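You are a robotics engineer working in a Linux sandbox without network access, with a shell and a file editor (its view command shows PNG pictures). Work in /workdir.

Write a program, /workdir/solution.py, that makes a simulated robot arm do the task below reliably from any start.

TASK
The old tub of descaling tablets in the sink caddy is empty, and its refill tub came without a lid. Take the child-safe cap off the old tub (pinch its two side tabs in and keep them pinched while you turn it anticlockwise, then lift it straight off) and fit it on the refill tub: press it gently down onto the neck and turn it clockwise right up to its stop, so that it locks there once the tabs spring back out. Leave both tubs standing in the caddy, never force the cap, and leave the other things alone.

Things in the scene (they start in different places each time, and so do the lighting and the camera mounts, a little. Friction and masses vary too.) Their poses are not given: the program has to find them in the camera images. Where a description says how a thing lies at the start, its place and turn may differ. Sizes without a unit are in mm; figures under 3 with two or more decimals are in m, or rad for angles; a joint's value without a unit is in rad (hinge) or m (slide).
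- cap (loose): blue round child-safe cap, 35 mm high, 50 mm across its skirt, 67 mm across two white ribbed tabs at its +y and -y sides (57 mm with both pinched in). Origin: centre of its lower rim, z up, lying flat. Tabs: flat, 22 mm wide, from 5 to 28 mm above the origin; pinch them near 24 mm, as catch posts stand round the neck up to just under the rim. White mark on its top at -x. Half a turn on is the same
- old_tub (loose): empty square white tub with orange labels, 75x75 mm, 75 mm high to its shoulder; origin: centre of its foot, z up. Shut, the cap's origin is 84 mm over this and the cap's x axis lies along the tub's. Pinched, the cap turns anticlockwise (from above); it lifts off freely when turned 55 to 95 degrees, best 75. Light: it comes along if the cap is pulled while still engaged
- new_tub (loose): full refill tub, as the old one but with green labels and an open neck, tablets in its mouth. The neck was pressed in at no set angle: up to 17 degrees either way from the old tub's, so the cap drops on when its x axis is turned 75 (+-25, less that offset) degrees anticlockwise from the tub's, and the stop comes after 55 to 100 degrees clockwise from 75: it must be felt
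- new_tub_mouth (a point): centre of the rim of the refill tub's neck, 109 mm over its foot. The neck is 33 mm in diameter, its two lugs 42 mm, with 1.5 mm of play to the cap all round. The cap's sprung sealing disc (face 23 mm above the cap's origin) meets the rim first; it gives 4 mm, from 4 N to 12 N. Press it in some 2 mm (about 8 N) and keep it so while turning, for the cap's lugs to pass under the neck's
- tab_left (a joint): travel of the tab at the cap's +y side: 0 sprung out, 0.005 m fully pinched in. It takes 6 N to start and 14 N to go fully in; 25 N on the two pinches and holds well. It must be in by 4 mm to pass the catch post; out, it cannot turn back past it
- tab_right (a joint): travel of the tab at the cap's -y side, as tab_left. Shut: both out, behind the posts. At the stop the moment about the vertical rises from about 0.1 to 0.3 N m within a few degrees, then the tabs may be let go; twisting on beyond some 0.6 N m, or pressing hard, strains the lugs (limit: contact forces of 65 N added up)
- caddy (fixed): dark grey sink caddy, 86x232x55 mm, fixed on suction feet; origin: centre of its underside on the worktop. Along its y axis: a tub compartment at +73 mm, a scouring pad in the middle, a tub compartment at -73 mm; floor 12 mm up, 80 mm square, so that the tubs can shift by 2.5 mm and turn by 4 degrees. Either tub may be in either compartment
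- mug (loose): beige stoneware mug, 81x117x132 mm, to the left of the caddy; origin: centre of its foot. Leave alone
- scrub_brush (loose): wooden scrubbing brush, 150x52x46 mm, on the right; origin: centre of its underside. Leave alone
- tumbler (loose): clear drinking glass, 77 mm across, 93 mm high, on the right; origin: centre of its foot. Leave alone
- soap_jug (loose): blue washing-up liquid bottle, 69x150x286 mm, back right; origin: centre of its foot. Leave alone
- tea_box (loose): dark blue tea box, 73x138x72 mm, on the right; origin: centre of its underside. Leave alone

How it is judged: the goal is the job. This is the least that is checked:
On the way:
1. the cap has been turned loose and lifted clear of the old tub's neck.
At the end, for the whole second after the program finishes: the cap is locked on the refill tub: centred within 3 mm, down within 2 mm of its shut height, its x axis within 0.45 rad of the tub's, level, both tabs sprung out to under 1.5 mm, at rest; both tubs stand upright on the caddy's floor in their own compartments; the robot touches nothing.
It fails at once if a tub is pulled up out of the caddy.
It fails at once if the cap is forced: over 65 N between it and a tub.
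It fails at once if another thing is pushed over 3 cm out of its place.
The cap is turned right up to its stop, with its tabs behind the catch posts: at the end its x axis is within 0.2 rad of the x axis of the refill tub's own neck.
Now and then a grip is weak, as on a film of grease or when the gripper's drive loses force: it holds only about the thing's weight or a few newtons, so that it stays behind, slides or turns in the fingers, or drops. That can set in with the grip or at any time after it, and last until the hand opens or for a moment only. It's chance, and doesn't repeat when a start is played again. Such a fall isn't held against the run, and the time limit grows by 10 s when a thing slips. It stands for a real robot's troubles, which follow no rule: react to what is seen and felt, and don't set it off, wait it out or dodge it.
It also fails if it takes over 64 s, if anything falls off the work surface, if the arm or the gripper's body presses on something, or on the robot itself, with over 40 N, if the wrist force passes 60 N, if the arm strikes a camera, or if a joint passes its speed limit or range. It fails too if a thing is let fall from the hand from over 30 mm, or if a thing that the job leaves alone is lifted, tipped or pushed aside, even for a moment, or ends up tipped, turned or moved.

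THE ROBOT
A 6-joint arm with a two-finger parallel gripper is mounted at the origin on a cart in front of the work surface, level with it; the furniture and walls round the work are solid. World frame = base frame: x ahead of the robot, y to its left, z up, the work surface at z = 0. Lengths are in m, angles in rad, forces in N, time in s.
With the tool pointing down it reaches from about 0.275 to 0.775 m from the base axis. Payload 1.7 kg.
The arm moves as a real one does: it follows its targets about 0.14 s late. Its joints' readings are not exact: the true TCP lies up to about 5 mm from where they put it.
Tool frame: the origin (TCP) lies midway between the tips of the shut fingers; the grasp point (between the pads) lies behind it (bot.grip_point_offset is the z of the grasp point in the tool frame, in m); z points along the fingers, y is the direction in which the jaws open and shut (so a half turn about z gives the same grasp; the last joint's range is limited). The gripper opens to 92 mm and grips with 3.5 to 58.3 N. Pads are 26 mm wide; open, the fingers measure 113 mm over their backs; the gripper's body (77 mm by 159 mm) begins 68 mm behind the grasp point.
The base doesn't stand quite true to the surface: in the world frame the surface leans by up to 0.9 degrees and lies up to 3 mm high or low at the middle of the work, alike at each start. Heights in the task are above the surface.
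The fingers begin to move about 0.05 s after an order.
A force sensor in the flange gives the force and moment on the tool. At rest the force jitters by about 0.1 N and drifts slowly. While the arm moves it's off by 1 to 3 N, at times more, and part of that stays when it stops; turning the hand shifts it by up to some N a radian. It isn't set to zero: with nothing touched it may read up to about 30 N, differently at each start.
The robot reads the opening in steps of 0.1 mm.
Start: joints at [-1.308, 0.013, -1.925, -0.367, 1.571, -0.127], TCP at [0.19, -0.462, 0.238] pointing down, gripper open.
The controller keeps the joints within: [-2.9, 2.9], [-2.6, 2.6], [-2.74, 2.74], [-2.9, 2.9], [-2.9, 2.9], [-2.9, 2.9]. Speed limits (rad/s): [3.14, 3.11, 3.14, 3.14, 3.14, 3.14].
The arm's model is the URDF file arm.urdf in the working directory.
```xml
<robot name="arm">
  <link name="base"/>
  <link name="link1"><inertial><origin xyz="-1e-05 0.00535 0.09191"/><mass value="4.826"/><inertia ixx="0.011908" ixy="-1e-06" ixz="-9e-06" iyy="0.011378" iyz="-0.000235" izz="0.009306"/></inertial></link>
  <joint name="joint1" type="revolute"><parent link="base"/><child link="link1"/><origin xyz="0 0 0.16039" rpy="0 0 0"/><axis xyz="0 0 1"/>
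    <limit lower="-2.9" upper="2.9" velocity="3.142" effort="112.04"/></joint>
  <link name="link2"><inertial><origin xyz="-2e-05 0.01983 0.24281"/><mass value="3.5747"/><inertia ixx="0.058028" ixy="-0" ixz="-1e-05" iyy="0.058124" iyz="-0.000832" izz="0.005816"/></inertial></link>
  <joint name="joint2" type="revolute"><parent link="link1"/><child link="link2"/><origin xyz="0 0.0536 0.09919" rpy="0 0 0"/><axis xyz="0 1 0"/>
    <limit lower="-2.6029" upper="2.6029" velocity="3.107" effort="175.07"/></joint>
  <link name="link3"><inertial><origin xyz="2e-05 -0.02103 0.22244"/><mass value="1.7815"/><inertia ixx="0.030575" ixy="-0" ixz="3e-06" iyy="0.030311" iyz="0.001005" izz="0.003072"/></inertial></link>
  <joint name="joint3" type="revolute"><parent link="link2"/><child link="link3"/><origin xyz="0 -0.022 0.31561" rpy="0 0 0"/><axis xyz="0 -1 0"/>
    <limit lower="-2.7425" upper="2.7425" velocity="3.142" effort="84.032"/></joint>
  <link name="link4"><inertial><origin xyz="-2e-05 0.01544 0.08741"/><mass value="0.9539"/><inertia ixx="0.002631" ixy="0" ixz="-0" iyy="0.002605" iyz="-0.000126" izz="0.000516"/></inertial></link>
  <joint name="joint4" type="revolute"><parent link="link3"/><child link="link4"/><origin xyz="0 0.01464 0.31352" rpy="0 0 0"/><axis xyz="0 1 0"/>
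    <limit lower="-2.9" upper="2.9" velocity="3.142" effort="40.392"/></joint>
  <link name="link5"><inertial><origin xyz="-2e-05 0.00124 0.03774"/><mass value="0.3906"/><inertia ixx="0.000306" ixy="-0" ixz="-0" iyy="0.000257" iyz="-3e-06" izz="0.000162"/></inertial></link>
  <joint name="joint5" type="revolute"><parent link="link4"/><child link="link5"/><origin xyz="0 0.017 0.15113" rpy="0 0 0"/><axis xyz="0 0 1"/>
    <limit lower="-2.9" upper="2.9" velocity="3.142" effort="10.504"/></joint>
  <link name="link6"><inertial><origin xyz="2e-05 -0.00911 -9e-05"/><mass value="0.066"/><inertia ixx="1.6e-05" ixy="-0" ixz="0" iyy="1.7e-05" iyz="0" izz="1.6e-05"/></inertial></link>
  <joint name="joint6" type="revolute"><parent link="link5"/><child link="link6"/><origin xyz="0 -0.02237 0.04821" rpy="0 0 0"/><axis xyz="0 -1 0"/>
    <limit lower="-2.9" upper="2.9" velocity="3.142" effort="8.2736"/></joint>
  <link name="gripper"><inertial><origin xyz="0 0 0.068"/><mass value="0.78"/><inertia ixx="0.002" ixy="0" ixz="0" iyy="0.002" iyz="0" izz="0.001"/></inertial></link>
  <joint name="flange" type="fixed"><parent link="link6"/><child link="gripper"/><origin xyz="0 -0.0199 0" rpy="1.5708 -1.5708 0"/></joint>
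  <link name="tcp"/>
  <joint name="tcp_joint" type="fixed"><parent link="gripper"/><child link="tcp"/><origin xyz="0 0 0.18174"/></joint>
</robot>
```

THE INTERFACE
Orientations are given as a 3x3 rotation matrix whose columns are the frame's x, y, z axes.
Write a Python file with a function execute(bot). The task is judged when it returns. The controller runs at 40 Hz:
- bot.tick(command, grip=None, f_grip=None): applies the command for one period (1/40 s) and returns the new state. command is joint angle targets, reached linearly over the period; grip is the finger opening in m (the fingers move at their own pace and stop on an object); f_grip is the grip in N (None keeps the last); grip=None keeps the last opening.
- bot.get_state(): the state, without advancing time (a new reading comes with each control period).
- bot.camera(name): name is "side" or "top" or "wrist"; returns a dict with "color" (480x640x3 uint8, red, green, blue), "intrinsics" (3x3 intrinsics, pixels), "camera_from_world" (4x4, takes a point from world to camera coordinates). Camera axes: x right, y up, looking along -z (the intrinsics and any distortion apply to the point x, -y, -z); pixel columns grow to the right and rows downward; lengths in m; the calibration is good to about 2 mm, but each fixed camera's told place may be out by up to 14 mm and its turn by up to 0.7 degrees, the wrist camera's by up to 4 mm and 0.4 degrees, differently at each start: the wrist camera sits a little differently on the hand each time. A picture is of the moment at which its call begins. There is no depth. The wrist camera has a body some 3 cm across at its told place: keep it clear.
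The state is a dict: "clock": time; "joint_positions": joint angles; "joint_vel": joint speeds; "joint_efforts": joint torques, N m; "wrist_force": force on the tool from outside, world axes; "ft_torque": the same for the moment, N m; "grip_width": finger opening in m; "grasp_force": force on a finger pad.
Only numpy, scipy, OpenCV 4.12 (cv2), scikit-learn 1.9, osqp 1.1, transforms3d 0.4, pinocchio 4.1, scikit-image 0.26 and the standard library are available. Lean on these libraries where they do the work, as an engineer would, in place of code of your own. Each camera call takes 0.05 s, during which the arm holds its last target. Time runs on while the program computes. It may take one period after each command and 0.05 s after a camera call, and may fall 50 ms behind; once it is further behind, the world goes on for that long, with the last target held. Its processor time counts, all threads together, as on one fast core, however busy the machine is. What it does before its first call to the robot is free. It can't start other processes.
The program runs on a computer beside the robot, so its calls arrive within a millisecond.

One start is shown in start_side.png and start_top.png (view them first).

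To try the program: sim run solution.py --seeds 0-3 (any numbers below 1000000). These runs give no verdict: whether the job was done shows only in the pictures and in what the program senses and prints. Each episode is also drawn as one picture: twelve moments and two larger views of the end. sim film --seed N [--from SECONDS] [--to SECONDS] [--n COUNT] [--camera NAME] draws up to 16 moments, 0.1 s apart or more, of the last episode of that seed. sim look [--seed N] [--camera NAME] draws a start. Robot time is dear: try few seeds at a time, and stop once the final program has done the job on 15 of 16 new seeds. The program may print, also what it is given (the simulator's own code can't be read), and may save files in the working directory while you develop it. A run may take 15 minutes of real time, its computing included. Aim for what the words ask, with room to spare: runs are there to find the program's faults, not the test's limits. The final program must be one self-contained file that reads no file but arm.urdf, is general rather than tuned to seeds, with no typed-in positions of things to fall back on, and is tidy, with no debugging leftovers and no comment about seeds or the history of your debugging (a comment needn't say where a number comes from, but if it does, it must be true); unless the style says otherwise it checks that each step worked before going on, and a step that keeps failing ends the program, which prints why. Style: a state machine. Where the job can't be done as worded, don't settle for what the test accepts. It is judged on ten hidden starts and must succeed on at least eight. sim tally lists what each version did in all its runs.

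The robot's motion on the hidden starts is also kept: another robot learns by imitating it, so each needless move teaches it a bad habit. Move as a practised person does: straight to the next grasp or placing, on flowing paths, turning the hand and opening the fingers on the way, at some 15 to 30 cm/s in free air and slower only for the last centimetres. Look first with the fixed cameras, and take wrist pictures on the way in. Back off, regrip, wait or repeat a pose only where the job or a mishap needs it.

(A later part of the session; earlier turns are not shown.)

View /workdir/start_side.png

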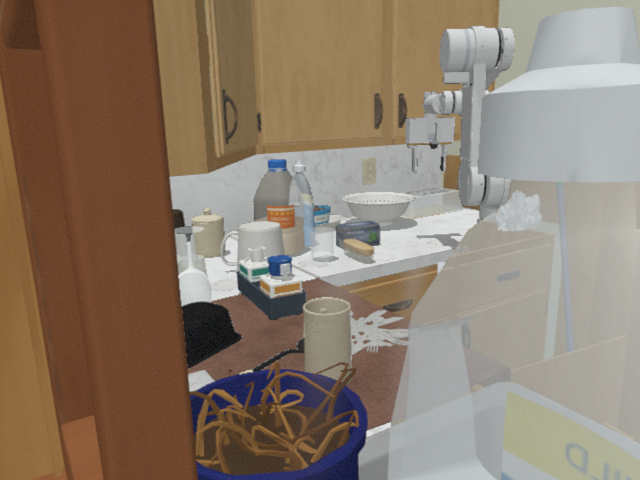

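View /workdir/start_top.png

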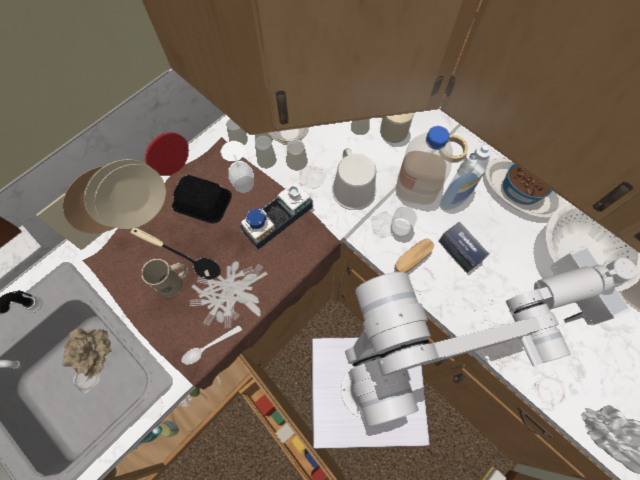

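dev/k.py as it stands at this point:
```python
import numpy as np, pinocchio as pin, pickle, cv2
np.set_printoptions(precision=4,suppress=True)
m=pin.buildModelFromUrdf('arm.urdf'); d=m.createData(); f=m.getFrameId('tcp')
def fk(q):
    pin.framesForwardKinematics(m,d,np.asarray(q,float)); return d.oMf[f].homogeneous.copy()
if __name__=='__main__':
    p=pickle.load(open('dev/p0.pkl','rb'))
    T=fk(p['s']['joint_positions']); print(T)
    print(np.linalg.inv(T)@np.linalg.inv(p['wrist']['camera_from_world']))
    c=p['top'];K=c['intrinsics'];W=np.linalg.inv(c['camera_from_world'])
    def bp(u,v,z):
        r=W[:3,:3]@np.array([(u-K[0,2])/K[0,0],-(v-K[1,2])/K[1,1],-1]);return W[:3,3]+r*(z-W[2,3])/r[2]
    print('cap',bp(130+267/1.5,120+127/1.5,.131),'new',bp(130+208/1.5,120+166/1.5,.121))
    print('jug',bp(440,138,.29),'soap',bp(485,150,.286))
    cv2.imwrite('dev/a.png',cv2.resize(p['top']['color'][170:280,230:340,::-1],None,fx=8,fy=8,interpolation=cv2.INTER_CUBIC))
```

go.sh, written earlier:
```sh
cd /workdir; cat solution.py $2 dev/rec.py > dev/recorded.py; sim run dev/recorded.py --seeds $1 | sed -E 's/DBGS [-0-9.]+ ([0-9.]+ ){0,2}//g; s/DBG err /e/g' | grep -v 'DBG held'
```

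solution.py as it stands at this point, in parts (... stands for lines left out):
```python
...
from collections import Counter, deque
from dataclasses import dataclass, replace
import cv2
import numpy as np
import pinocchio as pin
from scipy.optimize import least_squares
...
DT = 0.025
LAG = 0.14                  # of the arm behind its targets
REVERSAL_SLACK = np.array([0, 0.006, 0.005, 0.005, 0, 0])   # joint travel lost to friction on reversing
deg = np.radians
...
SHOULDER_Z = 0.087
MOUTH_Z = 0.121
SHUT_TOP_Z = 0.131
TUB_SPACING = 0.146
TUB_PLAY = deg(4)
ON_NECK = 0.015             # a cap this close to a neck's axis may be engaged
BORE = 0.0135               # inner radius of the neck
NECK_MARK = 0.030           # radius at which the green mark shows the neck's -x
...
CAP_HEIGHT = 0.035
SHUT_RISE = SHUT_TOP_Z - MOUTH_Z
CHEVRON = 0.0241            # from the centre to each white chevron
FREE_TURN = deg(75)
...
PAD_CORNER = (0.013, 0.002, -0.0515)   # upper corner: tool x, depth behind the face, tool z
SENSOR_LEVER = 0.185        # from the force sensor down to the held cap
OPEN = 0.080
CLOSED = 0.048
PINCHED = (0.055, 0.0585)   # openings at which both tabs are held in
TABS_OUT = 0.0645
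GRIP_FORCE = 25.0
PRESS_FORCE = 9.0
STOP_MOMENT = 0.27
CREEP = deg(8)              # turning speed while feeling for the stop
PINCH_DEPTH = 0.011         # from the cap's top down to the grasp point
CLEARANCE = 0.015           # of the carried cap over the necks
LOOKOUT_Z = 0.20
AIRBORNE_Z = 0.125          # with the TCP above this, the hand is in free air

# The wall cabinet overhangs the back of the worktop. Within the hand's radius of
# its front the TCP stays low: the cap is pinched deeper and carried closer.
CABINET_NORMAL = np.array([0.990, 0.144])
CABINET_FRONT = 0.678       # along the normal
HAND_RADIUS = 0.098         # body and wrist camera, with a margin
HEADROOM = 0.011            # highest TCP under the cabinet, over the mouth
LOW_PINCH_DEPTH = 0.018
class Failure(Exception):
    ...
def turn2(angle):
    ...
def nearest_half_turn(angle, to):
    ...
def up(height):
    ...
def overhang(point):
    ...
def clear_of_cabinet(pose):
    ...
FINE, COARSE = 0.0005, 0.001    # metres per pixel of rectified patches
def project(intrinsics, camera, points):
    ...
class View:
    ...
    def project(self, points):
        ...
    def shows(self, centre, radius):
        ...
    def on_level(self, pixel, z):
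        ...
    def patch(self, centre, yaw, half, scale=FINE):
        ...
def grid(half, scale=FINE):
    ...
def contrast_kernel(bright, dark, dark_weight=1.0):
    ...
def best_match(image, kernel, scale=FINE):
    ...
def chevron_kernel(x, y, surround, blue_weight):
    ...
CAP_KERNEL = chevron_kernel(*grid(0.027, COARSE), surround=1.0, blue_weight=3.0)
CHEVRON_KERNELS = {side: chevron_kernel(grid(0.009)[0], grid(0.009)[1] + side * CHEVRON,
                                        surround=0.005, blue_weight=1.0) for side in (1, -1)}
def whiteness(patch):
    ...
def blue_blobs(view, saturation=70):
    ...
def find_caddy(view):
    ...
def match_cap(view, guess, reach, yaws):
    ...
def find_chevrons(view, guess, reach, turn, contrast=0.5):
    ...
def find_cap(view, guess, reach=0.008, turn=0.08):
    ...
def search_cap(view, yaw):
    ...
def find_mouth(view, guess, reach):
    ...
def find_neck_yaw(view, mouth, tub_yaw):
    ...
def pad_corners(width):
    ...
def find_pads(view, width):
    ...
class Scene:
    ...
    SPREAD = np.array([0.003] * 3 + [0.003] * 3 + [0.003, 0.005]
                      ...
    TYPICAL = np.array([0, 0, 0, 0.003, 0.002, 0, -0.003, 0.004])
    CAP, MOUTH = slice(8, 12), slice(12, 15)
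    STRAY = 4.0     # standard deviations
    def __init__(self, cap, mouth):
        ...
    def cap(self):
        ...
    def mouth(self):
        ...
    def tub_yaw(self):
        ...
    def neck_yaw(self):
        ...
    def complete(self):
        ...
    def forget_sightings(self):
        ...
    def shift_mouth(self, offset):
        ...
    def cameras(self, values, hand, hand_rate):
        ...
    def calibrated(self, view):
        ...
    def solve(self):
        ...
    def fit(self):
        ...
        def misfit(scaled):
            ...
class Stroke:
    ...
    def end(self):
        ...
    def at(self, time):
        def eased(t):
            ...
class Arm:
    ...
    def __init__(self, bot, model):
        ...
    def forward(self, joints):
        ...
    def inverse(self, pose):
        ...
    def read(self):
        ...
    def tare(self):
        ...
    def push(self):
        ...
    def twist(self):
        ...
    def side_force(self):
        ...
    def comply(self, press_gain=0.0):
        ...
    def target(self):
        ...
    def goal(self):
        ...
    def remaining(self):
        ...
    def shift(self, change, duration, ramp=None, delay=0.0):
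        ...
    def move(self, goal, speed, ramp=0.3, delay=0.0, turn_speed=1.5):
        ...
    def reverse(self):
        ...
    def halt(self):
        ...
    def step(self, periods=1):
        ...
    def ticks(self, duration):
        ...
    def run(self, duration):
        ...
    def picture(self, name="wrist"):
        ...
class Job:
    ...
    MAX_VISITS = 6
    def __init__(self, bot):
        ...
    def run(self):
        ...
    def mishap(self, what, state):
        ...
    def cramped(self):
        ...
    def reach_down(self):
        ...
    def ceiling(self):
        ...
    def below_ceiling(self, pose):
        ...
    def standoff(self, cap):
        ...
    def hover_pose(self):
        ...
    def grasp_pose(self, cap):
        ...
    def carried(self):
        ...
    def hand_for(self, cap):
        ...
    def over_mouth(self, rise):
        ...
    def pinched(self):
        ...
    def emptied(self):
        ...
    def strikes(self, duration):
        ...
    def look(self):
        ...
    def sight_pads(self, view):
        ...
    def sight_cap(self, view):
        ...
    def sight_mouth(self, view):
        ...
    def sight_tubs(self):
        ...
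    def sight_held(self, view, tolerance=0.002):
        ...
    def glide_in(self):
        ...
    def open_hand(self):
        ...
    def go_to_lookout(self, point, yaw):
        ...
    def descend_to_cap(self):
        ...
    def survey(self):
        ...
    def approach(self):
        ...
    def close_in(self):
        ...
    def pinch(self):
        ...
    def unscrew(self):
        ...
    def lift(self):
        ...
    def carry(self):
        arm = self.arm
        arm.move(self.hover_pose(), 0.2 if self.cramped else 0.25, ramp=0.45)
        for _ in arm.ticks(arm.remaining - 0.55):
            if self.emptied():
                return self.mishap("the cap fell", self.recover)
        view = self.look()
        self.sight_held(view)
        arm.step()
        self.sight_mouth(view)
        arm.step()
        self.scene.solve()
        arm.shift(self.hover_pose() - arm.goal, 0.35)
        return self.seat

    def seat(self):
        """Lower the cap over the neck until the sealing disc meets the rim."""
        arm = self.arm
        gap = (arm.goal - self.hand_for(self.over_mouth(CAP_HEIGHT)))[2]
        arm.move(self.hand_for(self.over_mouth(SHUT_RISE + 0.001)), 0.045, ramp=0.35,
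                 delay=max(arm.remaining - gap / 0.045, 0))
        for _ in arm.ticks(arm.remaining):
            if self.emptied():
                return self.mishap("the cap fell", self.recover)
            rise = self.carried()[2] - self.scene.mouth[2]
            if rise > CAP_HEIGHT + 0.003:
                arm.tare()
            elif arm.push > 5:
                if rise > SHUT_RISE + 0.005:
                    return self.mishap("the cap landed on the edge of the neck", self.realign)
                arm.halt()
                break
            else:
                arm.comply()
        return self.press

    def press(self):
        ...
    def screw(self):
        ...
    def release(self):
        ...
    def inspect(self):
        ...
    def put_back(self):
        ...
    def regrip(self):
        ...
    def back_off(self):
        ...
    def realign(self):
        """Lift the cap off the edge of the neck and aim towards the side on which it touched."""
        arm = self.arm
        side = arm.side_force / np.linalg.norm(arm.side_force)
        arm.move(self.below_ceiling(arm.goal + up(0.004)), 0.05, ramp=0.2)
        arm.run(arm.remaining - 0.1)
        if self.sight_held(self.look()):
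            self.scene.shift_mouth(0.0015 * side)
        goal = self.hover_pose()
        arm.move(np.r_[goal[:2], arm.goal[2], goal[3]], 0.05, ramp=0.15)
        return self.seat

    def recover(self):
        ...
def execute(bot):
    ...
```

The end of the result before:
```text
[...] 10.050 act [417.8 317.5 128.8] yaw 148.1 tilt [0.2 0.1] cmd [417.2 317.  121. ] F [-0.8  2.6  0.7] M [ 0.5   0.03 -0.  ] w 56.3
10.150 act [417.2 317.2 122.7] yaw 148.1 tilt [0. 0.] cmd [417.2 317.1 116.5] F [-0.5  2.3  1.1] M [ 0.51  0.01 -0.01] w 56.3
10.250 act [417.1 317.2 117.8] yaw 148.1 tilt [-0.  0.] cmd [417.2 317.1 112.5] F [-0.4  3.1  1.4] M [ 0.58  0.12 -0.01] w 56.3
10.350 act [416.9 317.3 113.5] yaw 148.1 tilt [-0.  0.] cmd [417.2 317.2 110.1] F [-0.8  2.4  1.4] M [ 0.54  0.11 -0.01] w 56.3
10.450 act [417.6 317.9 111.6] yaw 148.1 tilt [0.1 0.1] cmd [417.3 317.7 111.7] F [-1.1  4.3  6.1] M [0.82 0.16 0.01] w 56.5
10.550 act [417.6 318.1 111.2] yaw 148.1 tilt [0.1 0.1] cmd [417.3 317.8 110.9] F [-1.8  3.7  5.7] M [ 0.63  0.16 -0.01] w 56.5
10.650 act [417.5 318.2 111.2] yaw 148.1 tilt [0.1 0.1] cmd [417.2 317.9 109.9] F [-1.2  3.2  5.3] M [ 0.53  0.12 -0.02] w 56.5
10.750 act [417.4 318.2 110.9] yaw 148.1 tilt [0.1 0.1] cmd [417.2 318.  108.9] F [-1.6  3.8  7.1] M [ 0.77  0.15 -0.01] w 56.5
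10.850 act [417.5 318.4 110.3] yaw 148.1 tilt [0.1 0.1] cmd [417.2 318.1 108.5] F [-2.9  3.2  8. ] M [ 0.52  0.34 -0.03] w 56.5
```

```bash
cd /workdir && cat > dev/st.py <<'E'
import sys,pickle,glob,os;sys.path.insert(0,'dev')
import numpy as np
from k import fk
np.set_printoptions(suppress=True,linewidth=200,precision=1,sign=' ')
for f in sorted(glob.glob('dev/r_*.pkl'),key=os.path.getmtime)[-int(sys.argv[1]):]:
    L=pickle.load(open(f,'rb'))['log'];t=np.array([l[2]['clock'] for l in L])
    T=np.array([fk(l[2]['joint_positions'])[:3,3] for l in L])*1e3;C=np.array([fk(l[0])[:3,3] for l in L])*1e3;w=np.array([l[2]['grip_width'] for l in L])
    g=np.flatnonzero(w<.0585)
    if not len(g):continue
    p0=T[g[0]];far=np.flatnonzero((np.linalg.norm(C[:,:2]-p0[:2],axis=1)>135)&(t>t[g[0]])&(w<.0585))
    if not len(far):continue
    out=[]
    for h in (30.5,23,15):
        k=[i for i in far if T[i,2]<p0[2]+h]
        if not k:continue
        i=k[0];e=T[i,:2]-C[min(i+3,len(C)-1),:2];r=T[i,:2]/np.linalg.norm(T[i,:2]);out.append(np.array([e@r,e@[-r[1],r[0]]]))
    d=(T[far[0],:2]-p0[:2]);d/=np.linalg.norm(d)
    print(f,'z0 %.0f'%p0[2],'dir',np.array([d@r,d@[-r[1],r[0]]]),'err rad/tan',*out)
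E
python dev/st.py 26; ls -t dev/*.png | head -20
```

```text
dev/r_573f.pkl z0 110 dir [ 0.2  1. ] err rad/tan [ 0.8 -0.8] [ 0.1 -0.6] [ 0.1 -0.2]
dev/r_493d.pkl z0 109 dir [ 0.4 -0.9] err rad/tan [ 0.7  0.6] [ 0.1  0.4] [ 0.1  0.2]
dev/r_75b8.pkl z0 110 dir [-0.1 -1. ] err rad/tan [-0.1  0.6] [-0.   0.4] [ 0.   0.1]
dev/r_4147.pkl z0 109 dir [-0.2  1. ] err rad/tan [ 0.4 -0.4] [-0.1 -0.4] [ 0.  -0.4]
dev/r_f9ec.pkl z0 109 dir [ 0.4 -0.9] err rad/tan [ 0.7  0.6] [ 0.1  0.4] [ 0.2  0.2]
dev/r_2f27.pkl z0 110 dir [ 0.3  0.9] err rad/tan [ 0.8 -0.6] [ 0.1 -0.5] [ 0.1 -0.3]
dev/r_8c88a.pkl z0 108 dir [ 0.6 -0.8] err rad/tan [ 0.9  0.6] [ 0.2 -0. ]
dev/r_8c88.pkl z0 104 dir [ 0.6 -0.8] err rad/tan [-2.4  3.7] [ 0.9  0.3] [ 0.   0.4]
dev/r_5f31.pkl z0 104 dir [ 0.3 -0.9] err rad/tan [-1.4  5.5] [ 0.9  0.5] [ 0.1  0.2]
dev/r_8ca1.pkl z0 104 dir [ 0.  1.] err rad/tan [  1.5 -25.1] [ 0.5 -0.3] [-0.1 -0.2]
dev/r_1c13.pkl z0 104 dir [ 0.8 -0.6] err rad/tan [-0.8  1.5] [ 0.8  0.2] [ 0.   0.1]
dev/r_23cf.pkl z0 111 dir [-0.4  0.9] err rad/tan
dev/r_0940.pkl z0 110 dir [ 0.3 -1. ] err rad/tan [ 1.   0.3] [ 0.2  0.4] [ 0.1  0.4]
dev/r_50b0.pkl z0 103 dir [ 0.3 -1. ] err rad/tan [-0.4  2.1] [ 0.8  0.3] [ 0.1  0.2]
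dev/r_40dd.pkl z0 110 dir [-0.  1.] err rad/tan [ 0.5 -0.4] [ 0.  -0.3] [ 0.1 -0.3]
dev/r_fcee.pkl z0 110 dir [ 0.4 -0.9] err rad/tan [ 0.9  0.8] [ 0.1  0.5] [ 0.1  0.3]
dev/r_a9bb.pkl z0 110 dir [ 0. -1.] err rad/tan [ 0.1  0.4] [-0.1  0.4] [ 0.   0.3]
dev/r_6de1.pkl z0 110 dir [ 0. -1.] err rad/tan [-0.   0.4] [-0.1  0.4] [ 0.   0.2]
dev/r_0c6e.pkl z0 110 dir [ 0.3 -1. ] err rad/tan [ 1.   0.6] [ 0.1  0.5] [ 0.1  0.2]
dev/r_3da8.pkl z0 110 dir [ 0.3 -0.9] err rad/tan [ 0.2 -0. ] [ 0.2 -0. ] [ 0.2 -0. ]
dev/r_ef38.pkl z0 103 dir [ 0.4 -0.9] err rad/tan [-8.3 20.3] [ 0.9  0.4] [ 0.   0.2]
dev/r_b45b.pkl z0 110 dir [-0.4  0.9] err rad/tan [ 0.9 -0.6] [-0.  0.] [ 0.1  0. ]
dev/r_2ca7.pkl z0 103 dir [ 0.4 -0.9] err rad/tan [-8.9 22.2] [ 0.8  0.3] [ 0.   0.4]
dev/r_0856.pkl z0 110 dir [ 0.5 -0.9] err rad/tan [ 1.4  0.2] [ 0.6 -0.5] [ 0.2 -0.2]
dev/b.png
dev/a.png
dev/c.png
dev/top_279.png
dev/top_278.png
dev/top_277.png
dev/top_276.png
dev/top_275.png
dev/top_274.png
dev/top_273.png
dev/top_272.png
dev/top_271.png
dev/top_270.png
dev/top_269.png
dev/top_268.png
dev/top_267.png
dev/top_266.png
dev/top_265.png
dev/top_264.png
dev/top_263.png
```

```bash
cd /workdir && cat > dev/je.py <<'E'
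import sys,pickle;sys.path.insert(0,'dev')
import numpy as np
from k import fk
np.set_printoptions(suppress=True,linewidth=220,precision=1,sign=' ',floatmode='fixed')
D=pickle.load(open('dev/r_%s.pkl'%sys.argv[1],'rb'));t0=float(sys.argv[2]);t1=float(sys.argv[3])
L=D['log'];t=np.array([l[2]['clock'] for l in L]);Q=np.array([l[0] for l in L]);A=np.array([l[2]['joint_positions'] for l in L])
for i in np.flatnonzero((t>=t0)&(t<=t1))[::2]:
    q=np.array([np.interp(t[i]-.125,t,Q[:,j]) for j in range(6)])
    f=lambda a:' '.join('%6.1f'%x for x in a)
    print('%.3f'%t[i],'cmd v',f((Q[i]-Q[i-1])[:4]*40e3),'| err',f((A[i]-q)[:4]*1e3),'| act-cmd',f((fk(A[i])-fk(Q[i]))[:3,3]*1e3),'z %.1f'%(fk(A[i])[2,3]*1e3))
E
python dev/je.py 0856 6.9 7.56; echo; python dev/je.py 0c6e 6.9 8.3; echo; python dev/je.py 2ca7 7.6 8.8
```

```text
6.900 cmd v -444.2  299.8  348.1   49.4 | err    0.2   -3.7    0.3   -0.0 | act-cmd  -23.6   20.2    1.8 z 152.6
6.950 cmd v -421.5  304.1  357.2   54.1 | err    9.3   -9.4   -6.5   -0.9 | act-cmd  -24.1   20.6    1.7 z 152.5
7.000 cmd v -381.7  293.5  344.2   51.6 | err    2.0   -5.0   -1.5   -0.1 | act-cmd  -23.5   20.0    1.8 z 152.5
7.050 cmd v -325.5  267.5  306.9   40.2 | err    2.1   -5.2   -1.7   -0.3 | act-cmd  -21.8   18.6    2.0 z 152.6
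7.100 cmd v -254.9  231.2  243.4   12.9 | err    2.2   -5.3   -2.0   -0.6 | act-cmd  -19.0   16.4    2.4 z 152.6
7.150 cmd v -177.1  187.6  161.0  -25.9 | err    2.4   -5.4   -2.4   -1.1 | act-cmd  -15.3   13.4    3.1 z 152.5
7.200 cmd v -102.1  146.7   77.7  -68.5 | err    2.5   -5.3   -2.8   -1.7 | act-cmd  -11.1    9.9    3.9 z 152.2
7.250 cmd v  -44.7  117.4    6.2 -110.7 | err    2.5   -5.0   -3.0   -1.8 | act-cmd   -7.1    6.4    4.7 z 151.4
7.300 cmd v  -11.1  104.7  -39.6 -143.8 | err    2.3   -4.2   -2.9   -0.0 | act-cmd   -4.2    3.4    5.1 z 149.7
7.350 cmd v   -0.1  103.9  -55.4 -158.8 | err    1.9   -3.3   -2.8    1.9 | act-cmd   -2.5    1.4    5.1 z 147.6
7.400 cmd v   -0.0  105.5  -54.6 -159.7 | err    1.4   -2.4   -2.2    1.6 | act-cmd   -1.4    0.5    5.4 z 145.6
7.450 cmd v   -0.0  106.6  -53.5 -159.7 | err    1.0   -1.8    0.1    1.5 | act-cmd   -0.2    0.4    6.3 z 144.2
7.500 cmd v   -0.0  107.7  -52.4 -159.7 | err    0.8   -1.6    2.0    1.3 | act-cmd    0.6    0.5    7.1 z 142.8
7.550 cmd v   -0.0  108.8  -51.2 -159.7 | err    0.8   -1.6    2.5    1.1 | act-cmd    0.9    0.6    7.4 z 140.8

6.900 cmd v    0.0    1.7   -1.4   -1.4 | err   -0.2   -2.3   -1.7   -0.7 | act-cmd   -0.2   -0.2    1.0 z 113.5
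6.950 cmd v    0.0    1.5   -1.3   -1.3 | err   -0.2   -2.3   -1.4   -1.3 | act-cmd    0.1   -0.1    1.1 z 113.5
7.000 cmd v    0.0    1.4   -1.2   -1.2 | err   -0.2   -2.2   -1.0   -1.6 | act-cmd    0.3    0.0    1.2 z 113.6
7.050 cmd v    0.0    1.3   -1.0   -1.0 | err   -0.2   -1.9   -1.0   -1.3 | act-cmd    0.2   -0.0    1.0 z 113.3
7.100 cmd v    0.0    1.1   -0.9   -0.9 | err   -0.2   -1.2   -0.9   -1.3 | act-cmd    0.2   -0.0    0.7 z 112.9
7.150 cmd v    0.0    1.0   -0.9   -0.9 | err   -0.2   -0.5   -0.8   -1.3 | act-cmd    0.1   -0.1    0.3 z 112.5
7.200 cmd v    0.0    0.9   -0.8   -0.8 | err   -0.2   -0.1   -0.8   -1.2 | act-cmd    0.0   -0.1    0.0 z 112.2
7.250 cmd v    0.0    0.8   -0.7   -0.7 | err   -0.2    0.1   -0.8   -1.2 | act-cmd    0.0   -0.1   -0.1 z 112.1
7.300 cmd v    0.0    0.8   -0.6   -0.6 | err   -0.2    0.1   -0.7   -1.1 | act-cmd    0.0   -0.1   -0.1 z 112.1
7.400 cmd v    0.0    1.4   -1.1   -1.1 | err   -0.2    0.0   -0.6   -1.0 | act-cmd    0.0   -0.1   -0.0 z 112.1
7.450 cmd v    0.0    0.6   -0.5   -0.5 | err   -0.1   -0.0   -0.6   -1.0 | act-cmd    0.0   -0.1   -0.0 z 112.1
7.500 cmd v    0.0    0.5   -0.4   -0.4 | err    0.1   -0.0   -0.6   -1.0 | act-cmd   -0.0    0.0    0.0 z 112.1
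7.550 cmd v    0.0    0.5   -0.4   -0.4 | err    0.3   -0.1   -0.6   -1.0 | act-cmd   -0.1    0.1    0.0 z 112.1
7.600 cmd v    0.0    0.4   -0.4   -0.4 | err    0.3   -0.1   -0.5   -1.0 | act-cmd   -0.1    0.2    0.1 z 112.1
7.650 cmd v    0.0    0.4   -0.3   -0.3 | err    0.3   -0.2   -0.5   -1.0 | act-cmd   -0.0    0.2    0.1 z 112.1
7.800 cmd v    0.0 -233.4  194.5  194.5 | err    0.3   -0.2   -0.4   -0.9 | act-cmd   -1.7   -0.7   -4.2 z 112.1
7.850 cmd v   -0.0   -0.2   -5.3    6.3 | err    0.3   -0.2    0.1   -0.3 | act-cmd   -1.5   -0.6   -3.9 z 112.2
7.900 cmd v   -0.0  -25.3    4.2   39.8 | err    0.3    3.7   -1.7   -1.5 | act-cmd   -1.2   -0.4   -3.9 z 112.4
7.950 cmd v   -0.0  -59.3   17.4   86.1 | err    0.3    5.4   -1.9   -0.6 | act-cmd   -1.1   -0.3   -4.8 z 112.5
8.000 cmd v    0.0  -96.9   32.9  138.2 | err    0.3    5.1   -1.1    1.1 | act-cmd   -1.1   -0.4   -6.5 z 112.6
8.050 cmd v   -0.0 -132.1   48.9  188.5 | err    0.3    4.5   -1.0    2.2 | act-cmd   -1.1   -0.4   -8.4 z 113.4
8.100 cmd v    0.0 -159.2   63.5  229.5 | err    0.3    3.7   -0.9    2.7 | act-cmd   -1.2   -0.4  -10.0 z 115.1
8.150 cmd v   -0.0 -174.1   74.7  255.0 | err    0.3    2.9   -0.7    2.7 | act-cmd   -1.0   -0.3  -11.1 z 117.9
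8.200 cmd v    0.0 -175.7   80.8  262.1 | err    0.3    2.2   -0.5    2.3 | act-cmd   -0.8   -0.2  -11.5 z 121.5
8.250 cmd v    0.0 -172.4   84.7  262.2 | err    0.3    1.5   -0.2    1.5 | act-cmd   -0.4   -0.0  -11.3 z 125.8
8.300 cmd v    0.0 -159.8   83.5  247.8 | err    0.3    1.0    0.0    0.7 | act-cmd   -0.1    0.1  -10.6 z 130.3

7.600 cmd v -564.6  377.5  617.7  242.0 | err   -0.8    0.5    1.6    0.8 | act-cmd  -19.1   15.1    0.3 z 133.7
7.650 cmd v -273.6  195.7  322.3  127.4 | err    7.1   -4.4   -6.7   -2.9 | act-cmd  -19.4   15.5    0.3 z 133.6
7.700 cmd v -250.4  188.5  311.8  124.0 | err    2.9   -1.9   -2.7   -1.1 | act-cmd  -19.3   15.2    0.3 z 133.6
7.750 cmd v -214.1  168.7  280.0  112.0 | err    0.8   -0.5   -0.4   -0.0 | act-cmd  -18.0   14.2    0.2 z 133.5
7.800 cmd v -170.0  138.0  229.5   92.0 | err    0.9   -0.7   -0.7   -0.3 | act-cmd  -15.8   12.5    0.3 z 133.5
7.850 cmd v -122.5  103.4  172.4   69.4 | err    1.1   -0.8   -1.0   -0.7 | act-cmd  -12.8   10.2    0.3 z 133.5
7.900 cmd v  -77.9   67.2  111.9   45.1 | err    1.2   -0.8   -1.3   -1.1 | act-cmd   -9.6    7.8    0.2 z 133.4
7.950 cmd v  -40.4   35.3   58.5   23.5 | err    1.4   -0.8   -1.5   -1.5 | act-cmd   -6.5    5.5    0.2 z 133.3
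8.000 cmd v  -13.6   14.7   18.0    3.6 | err    1.6   -0.8   -1.5   -1.7 | act-cmd   -3.8    3.5    0.2 z 133.3
8.050 cmd v   -0.9   12.7   -6.1  -18.5 | err    1.3   -0.7   -1.7   -1.2 | act-cmd   -2.0    1.7    0.3 z 133.1
8.100 cmd v    0.0   25.9  -15.8  -41.4 | err    0.9   -0.5   -1.9   -1.1 | act-cmd   -1.0    0.7    0.7 z 132.8
8.150 cmd v    0.0   42.0  -25.3  -67.1 | err    0.7   -0.3   -1.7   -0.9 | act-cmd   -0.6    0.4    1.6 z 132.5
8.200 cmd v   -0.0   57.4  -33.8  -91.0 | err    0.5   -0.2   -1.3    0.3 | act-cmd   -0.7    0.2    2.8 z 132.1
8.250 cmd v   -0.0   69.0  -39.4 -108.3 | err    0.6   -0.4   -0.4    2.4 | act-cmd   -0.8    0.2    4.0 z 131.2
8.300 cmd v    0.0   74.5  -41.2 -115.5 | err    0.6   -0.5    1.0    2.6 | act-cmd   -0.3    0.3    5.5 z 130.5
8.350 cmd v    0.0   75.4  -40.2 -115.4 | err    0.6   -0.6    2.6    1.7 | act-cmd    0.5    0.6    6.8 z 129.6
8.400 cmd v    0.0   76.1  -39.1 -115.1 | err    0.6   -0.6    3.2    1.4 | act-cmd    0.8    0.8    7.3 z 127.8
8.450 cmd v   -0.0   76.7  -38.1 -114.7 | err    0.5   -0.5    2.8    1.4 | act-cmd    0.6    0.7    7.0 z 125.3
8.500 cmd v   -0.0   77.4  -37.1 -114.3 | err    0.5   -0.2    1.9    1.4 | act-cmd    0.3    0.5    6.4 z 122.4
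8.550 cmd v    0.0   78.1  -36.0 -114.0 | err    0.6    0.1    1.1    1.3 | act-cmd   -0.0    0.4    5.9 z 119.6
8.600 cmd v    0.0   78.7  -34.9 -113.5 | err    0.5    0.2    0.7    1.1 | act-cmd   -0.2    0.3    5.6 z 117.1
8.650 cmd v    0.0   75.1  -32.1 -107.2 | err    0.5    0.2    0.5    0.9 | act-cmd   -0.2    0.3    5.5 z 114.8
8.700 cmd v    0.0   64.4  -26.6  -91.0 | err    0.3    0.1    0.5    0.8 | act-cmd   -0.1    0.2    5.2 z 112.6
8.750 cmd v   -0.0   48.6  -19.5  -68.1 | err    0.1   -0.0    0.5    0.9 | act-cmd   -0.0    0.1    4.5 z 110.5
8.800 cmd v    0.0   30.9  -12.2  -43.0 | err   -0.1   -0.2    0.5    1.2 | act-cmd   -0.0   -0.0    3.5 z 108.4
```

```bash
cd /workdir && python - <<'E'
import pickle,glob,os,cv2,numpy as np
I=[]
for f in sorted(glob.glob('dev/r_*.pkl'),key=os.path.getmtime)[-14:]:
    D=pickle.load(open(f,'rb'))
    if any(s['name']=='top' for s in D['shots'][1:]):
        s=[s for s in D['shots'] if s['name']=='wrist'][-1];print(f);I.append(s['color'][...,::-1])
cv2.imwrite('dev/b.png',np.hstack(I[:3])) if I else print('none')
E
python - <<'E'
s=open('/workdir/solution.py').read()
def rep(a,b):
    global s
    assert s.count(a)==1,a
    s=s.replace(a,b)
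rep("CLEARANCE = 0.015           # of the carried cap over the necks","CLEARANCE = 0.023           # of the carried cap's rim over the necks")
rep('''        arm.shift(self.hover_pose() - arm.goal, 0.35)
        return self.seat
''','''        arm.shift(self.hover_pose() - arm.goal, 0.35)
        arm.tare()
        return self.seat
''')
rep("delay=max(arm.remaining - gap / 0.045, 0))","delay=max(arm.remaining - min(gap / 0.045, 0.33), 0))")
rep('''            if rise > CAP_HEIGHT + 0.003:
                arm.tare()
            elif arm.push > 5:
                if rise > SHUT_RISE + 0.005:
                    return self.mishap("the cap landed on the edge of the neck", self.realign)
                arm.halt()
                break
            else:
''','''            if arm.push > 5:
                if rise > SHUT_RISE + 0.005:
                    return self.mishap("the cap landed on the edge of the neck", self.realign)
                arm.halt()
                break
            if rise > CAP_HEIGHT + 0.003:
                arm.tare()
            else:
''')
rep('''0.05, ramp=0.2)
        arm.run(arm.remaining - 0.1)''','''0.05, ramp=0.2)
        arm.run(arm.remaining)''')
open('/workdir/solution.py','w').write(s)
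E
sh dev/go.sh 1005; sh dev/go.sh 11; python dev/st.py 2
```

View /workdir/dev/b.png

```text
dev/r_23cf.pkl
dev/r_f5b0.pkl
seed 1005: ran (14.35 s)
  peaks (forces smoothed over 0.04 s; joint_speed as a share of its limit): {'wrist_N': 10.08, 'joint_speed': 0.41}
  printed:
     0.00 s  survey
     0.00 s  approach
     3.38 s  close_in
     3.83 s  pinch
     4.22 s  unscrew
     5.60 s  lift
     6.35 s  carry
     7.00 s  seat
     8.50 s  press
     8.88 s  screw
    11.78 s  release
    the cap is locked on the refill tub
    gaps []
    dev/r_0856.pkl
    Mz range -0.03 0.28
    highest TCP under cabinet [0.0, 0.0]
seed 1005 drawn, picture: /workdir/pics/film_50_1005.png
1 run
seed 11: ran (15.85 s)
  peaks (forces smoothed over 0.04 s; joint_speed as a share of its limit): {'wrist_N': 15.66, 'joint_speed': 0.41}
  printed:
     0.00 s  survey
     0.00 s  approach
     3.67 s  close_in
     4.12 s  pinch
     4.53 s  unscrew
     5.92 s  lift
     6.67 s  carry
     7.35 s  seat
             the cap landed on the edge of the neck
     8.57 s  realign
     9.00 s  seat
    10.28 s  press
    10.62 s  screw
    13.28 s  release
    the cap is locked on the refill tub
    gaps []
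    dev/r_0940.pkl
    Mz range -0.03 0.27
    highest TCP under cabinet [0.0, 0.0]
seed 11 drawn, picture: /workdir/pics/film_51_11.png
1 run
dev/r_0856.pkl z0 110 dir [ 0.5 -0.9] err rad/tan [ 0.1  0.4] [ 0.1  0.4] [-0.1  0.2]
dev/r_0940.pkl z0 110 dir [ 0.3 -1. ] err rad/tan [ 0.1  0.4] [ 0.1  0.4] [-0.1  0.2]
```

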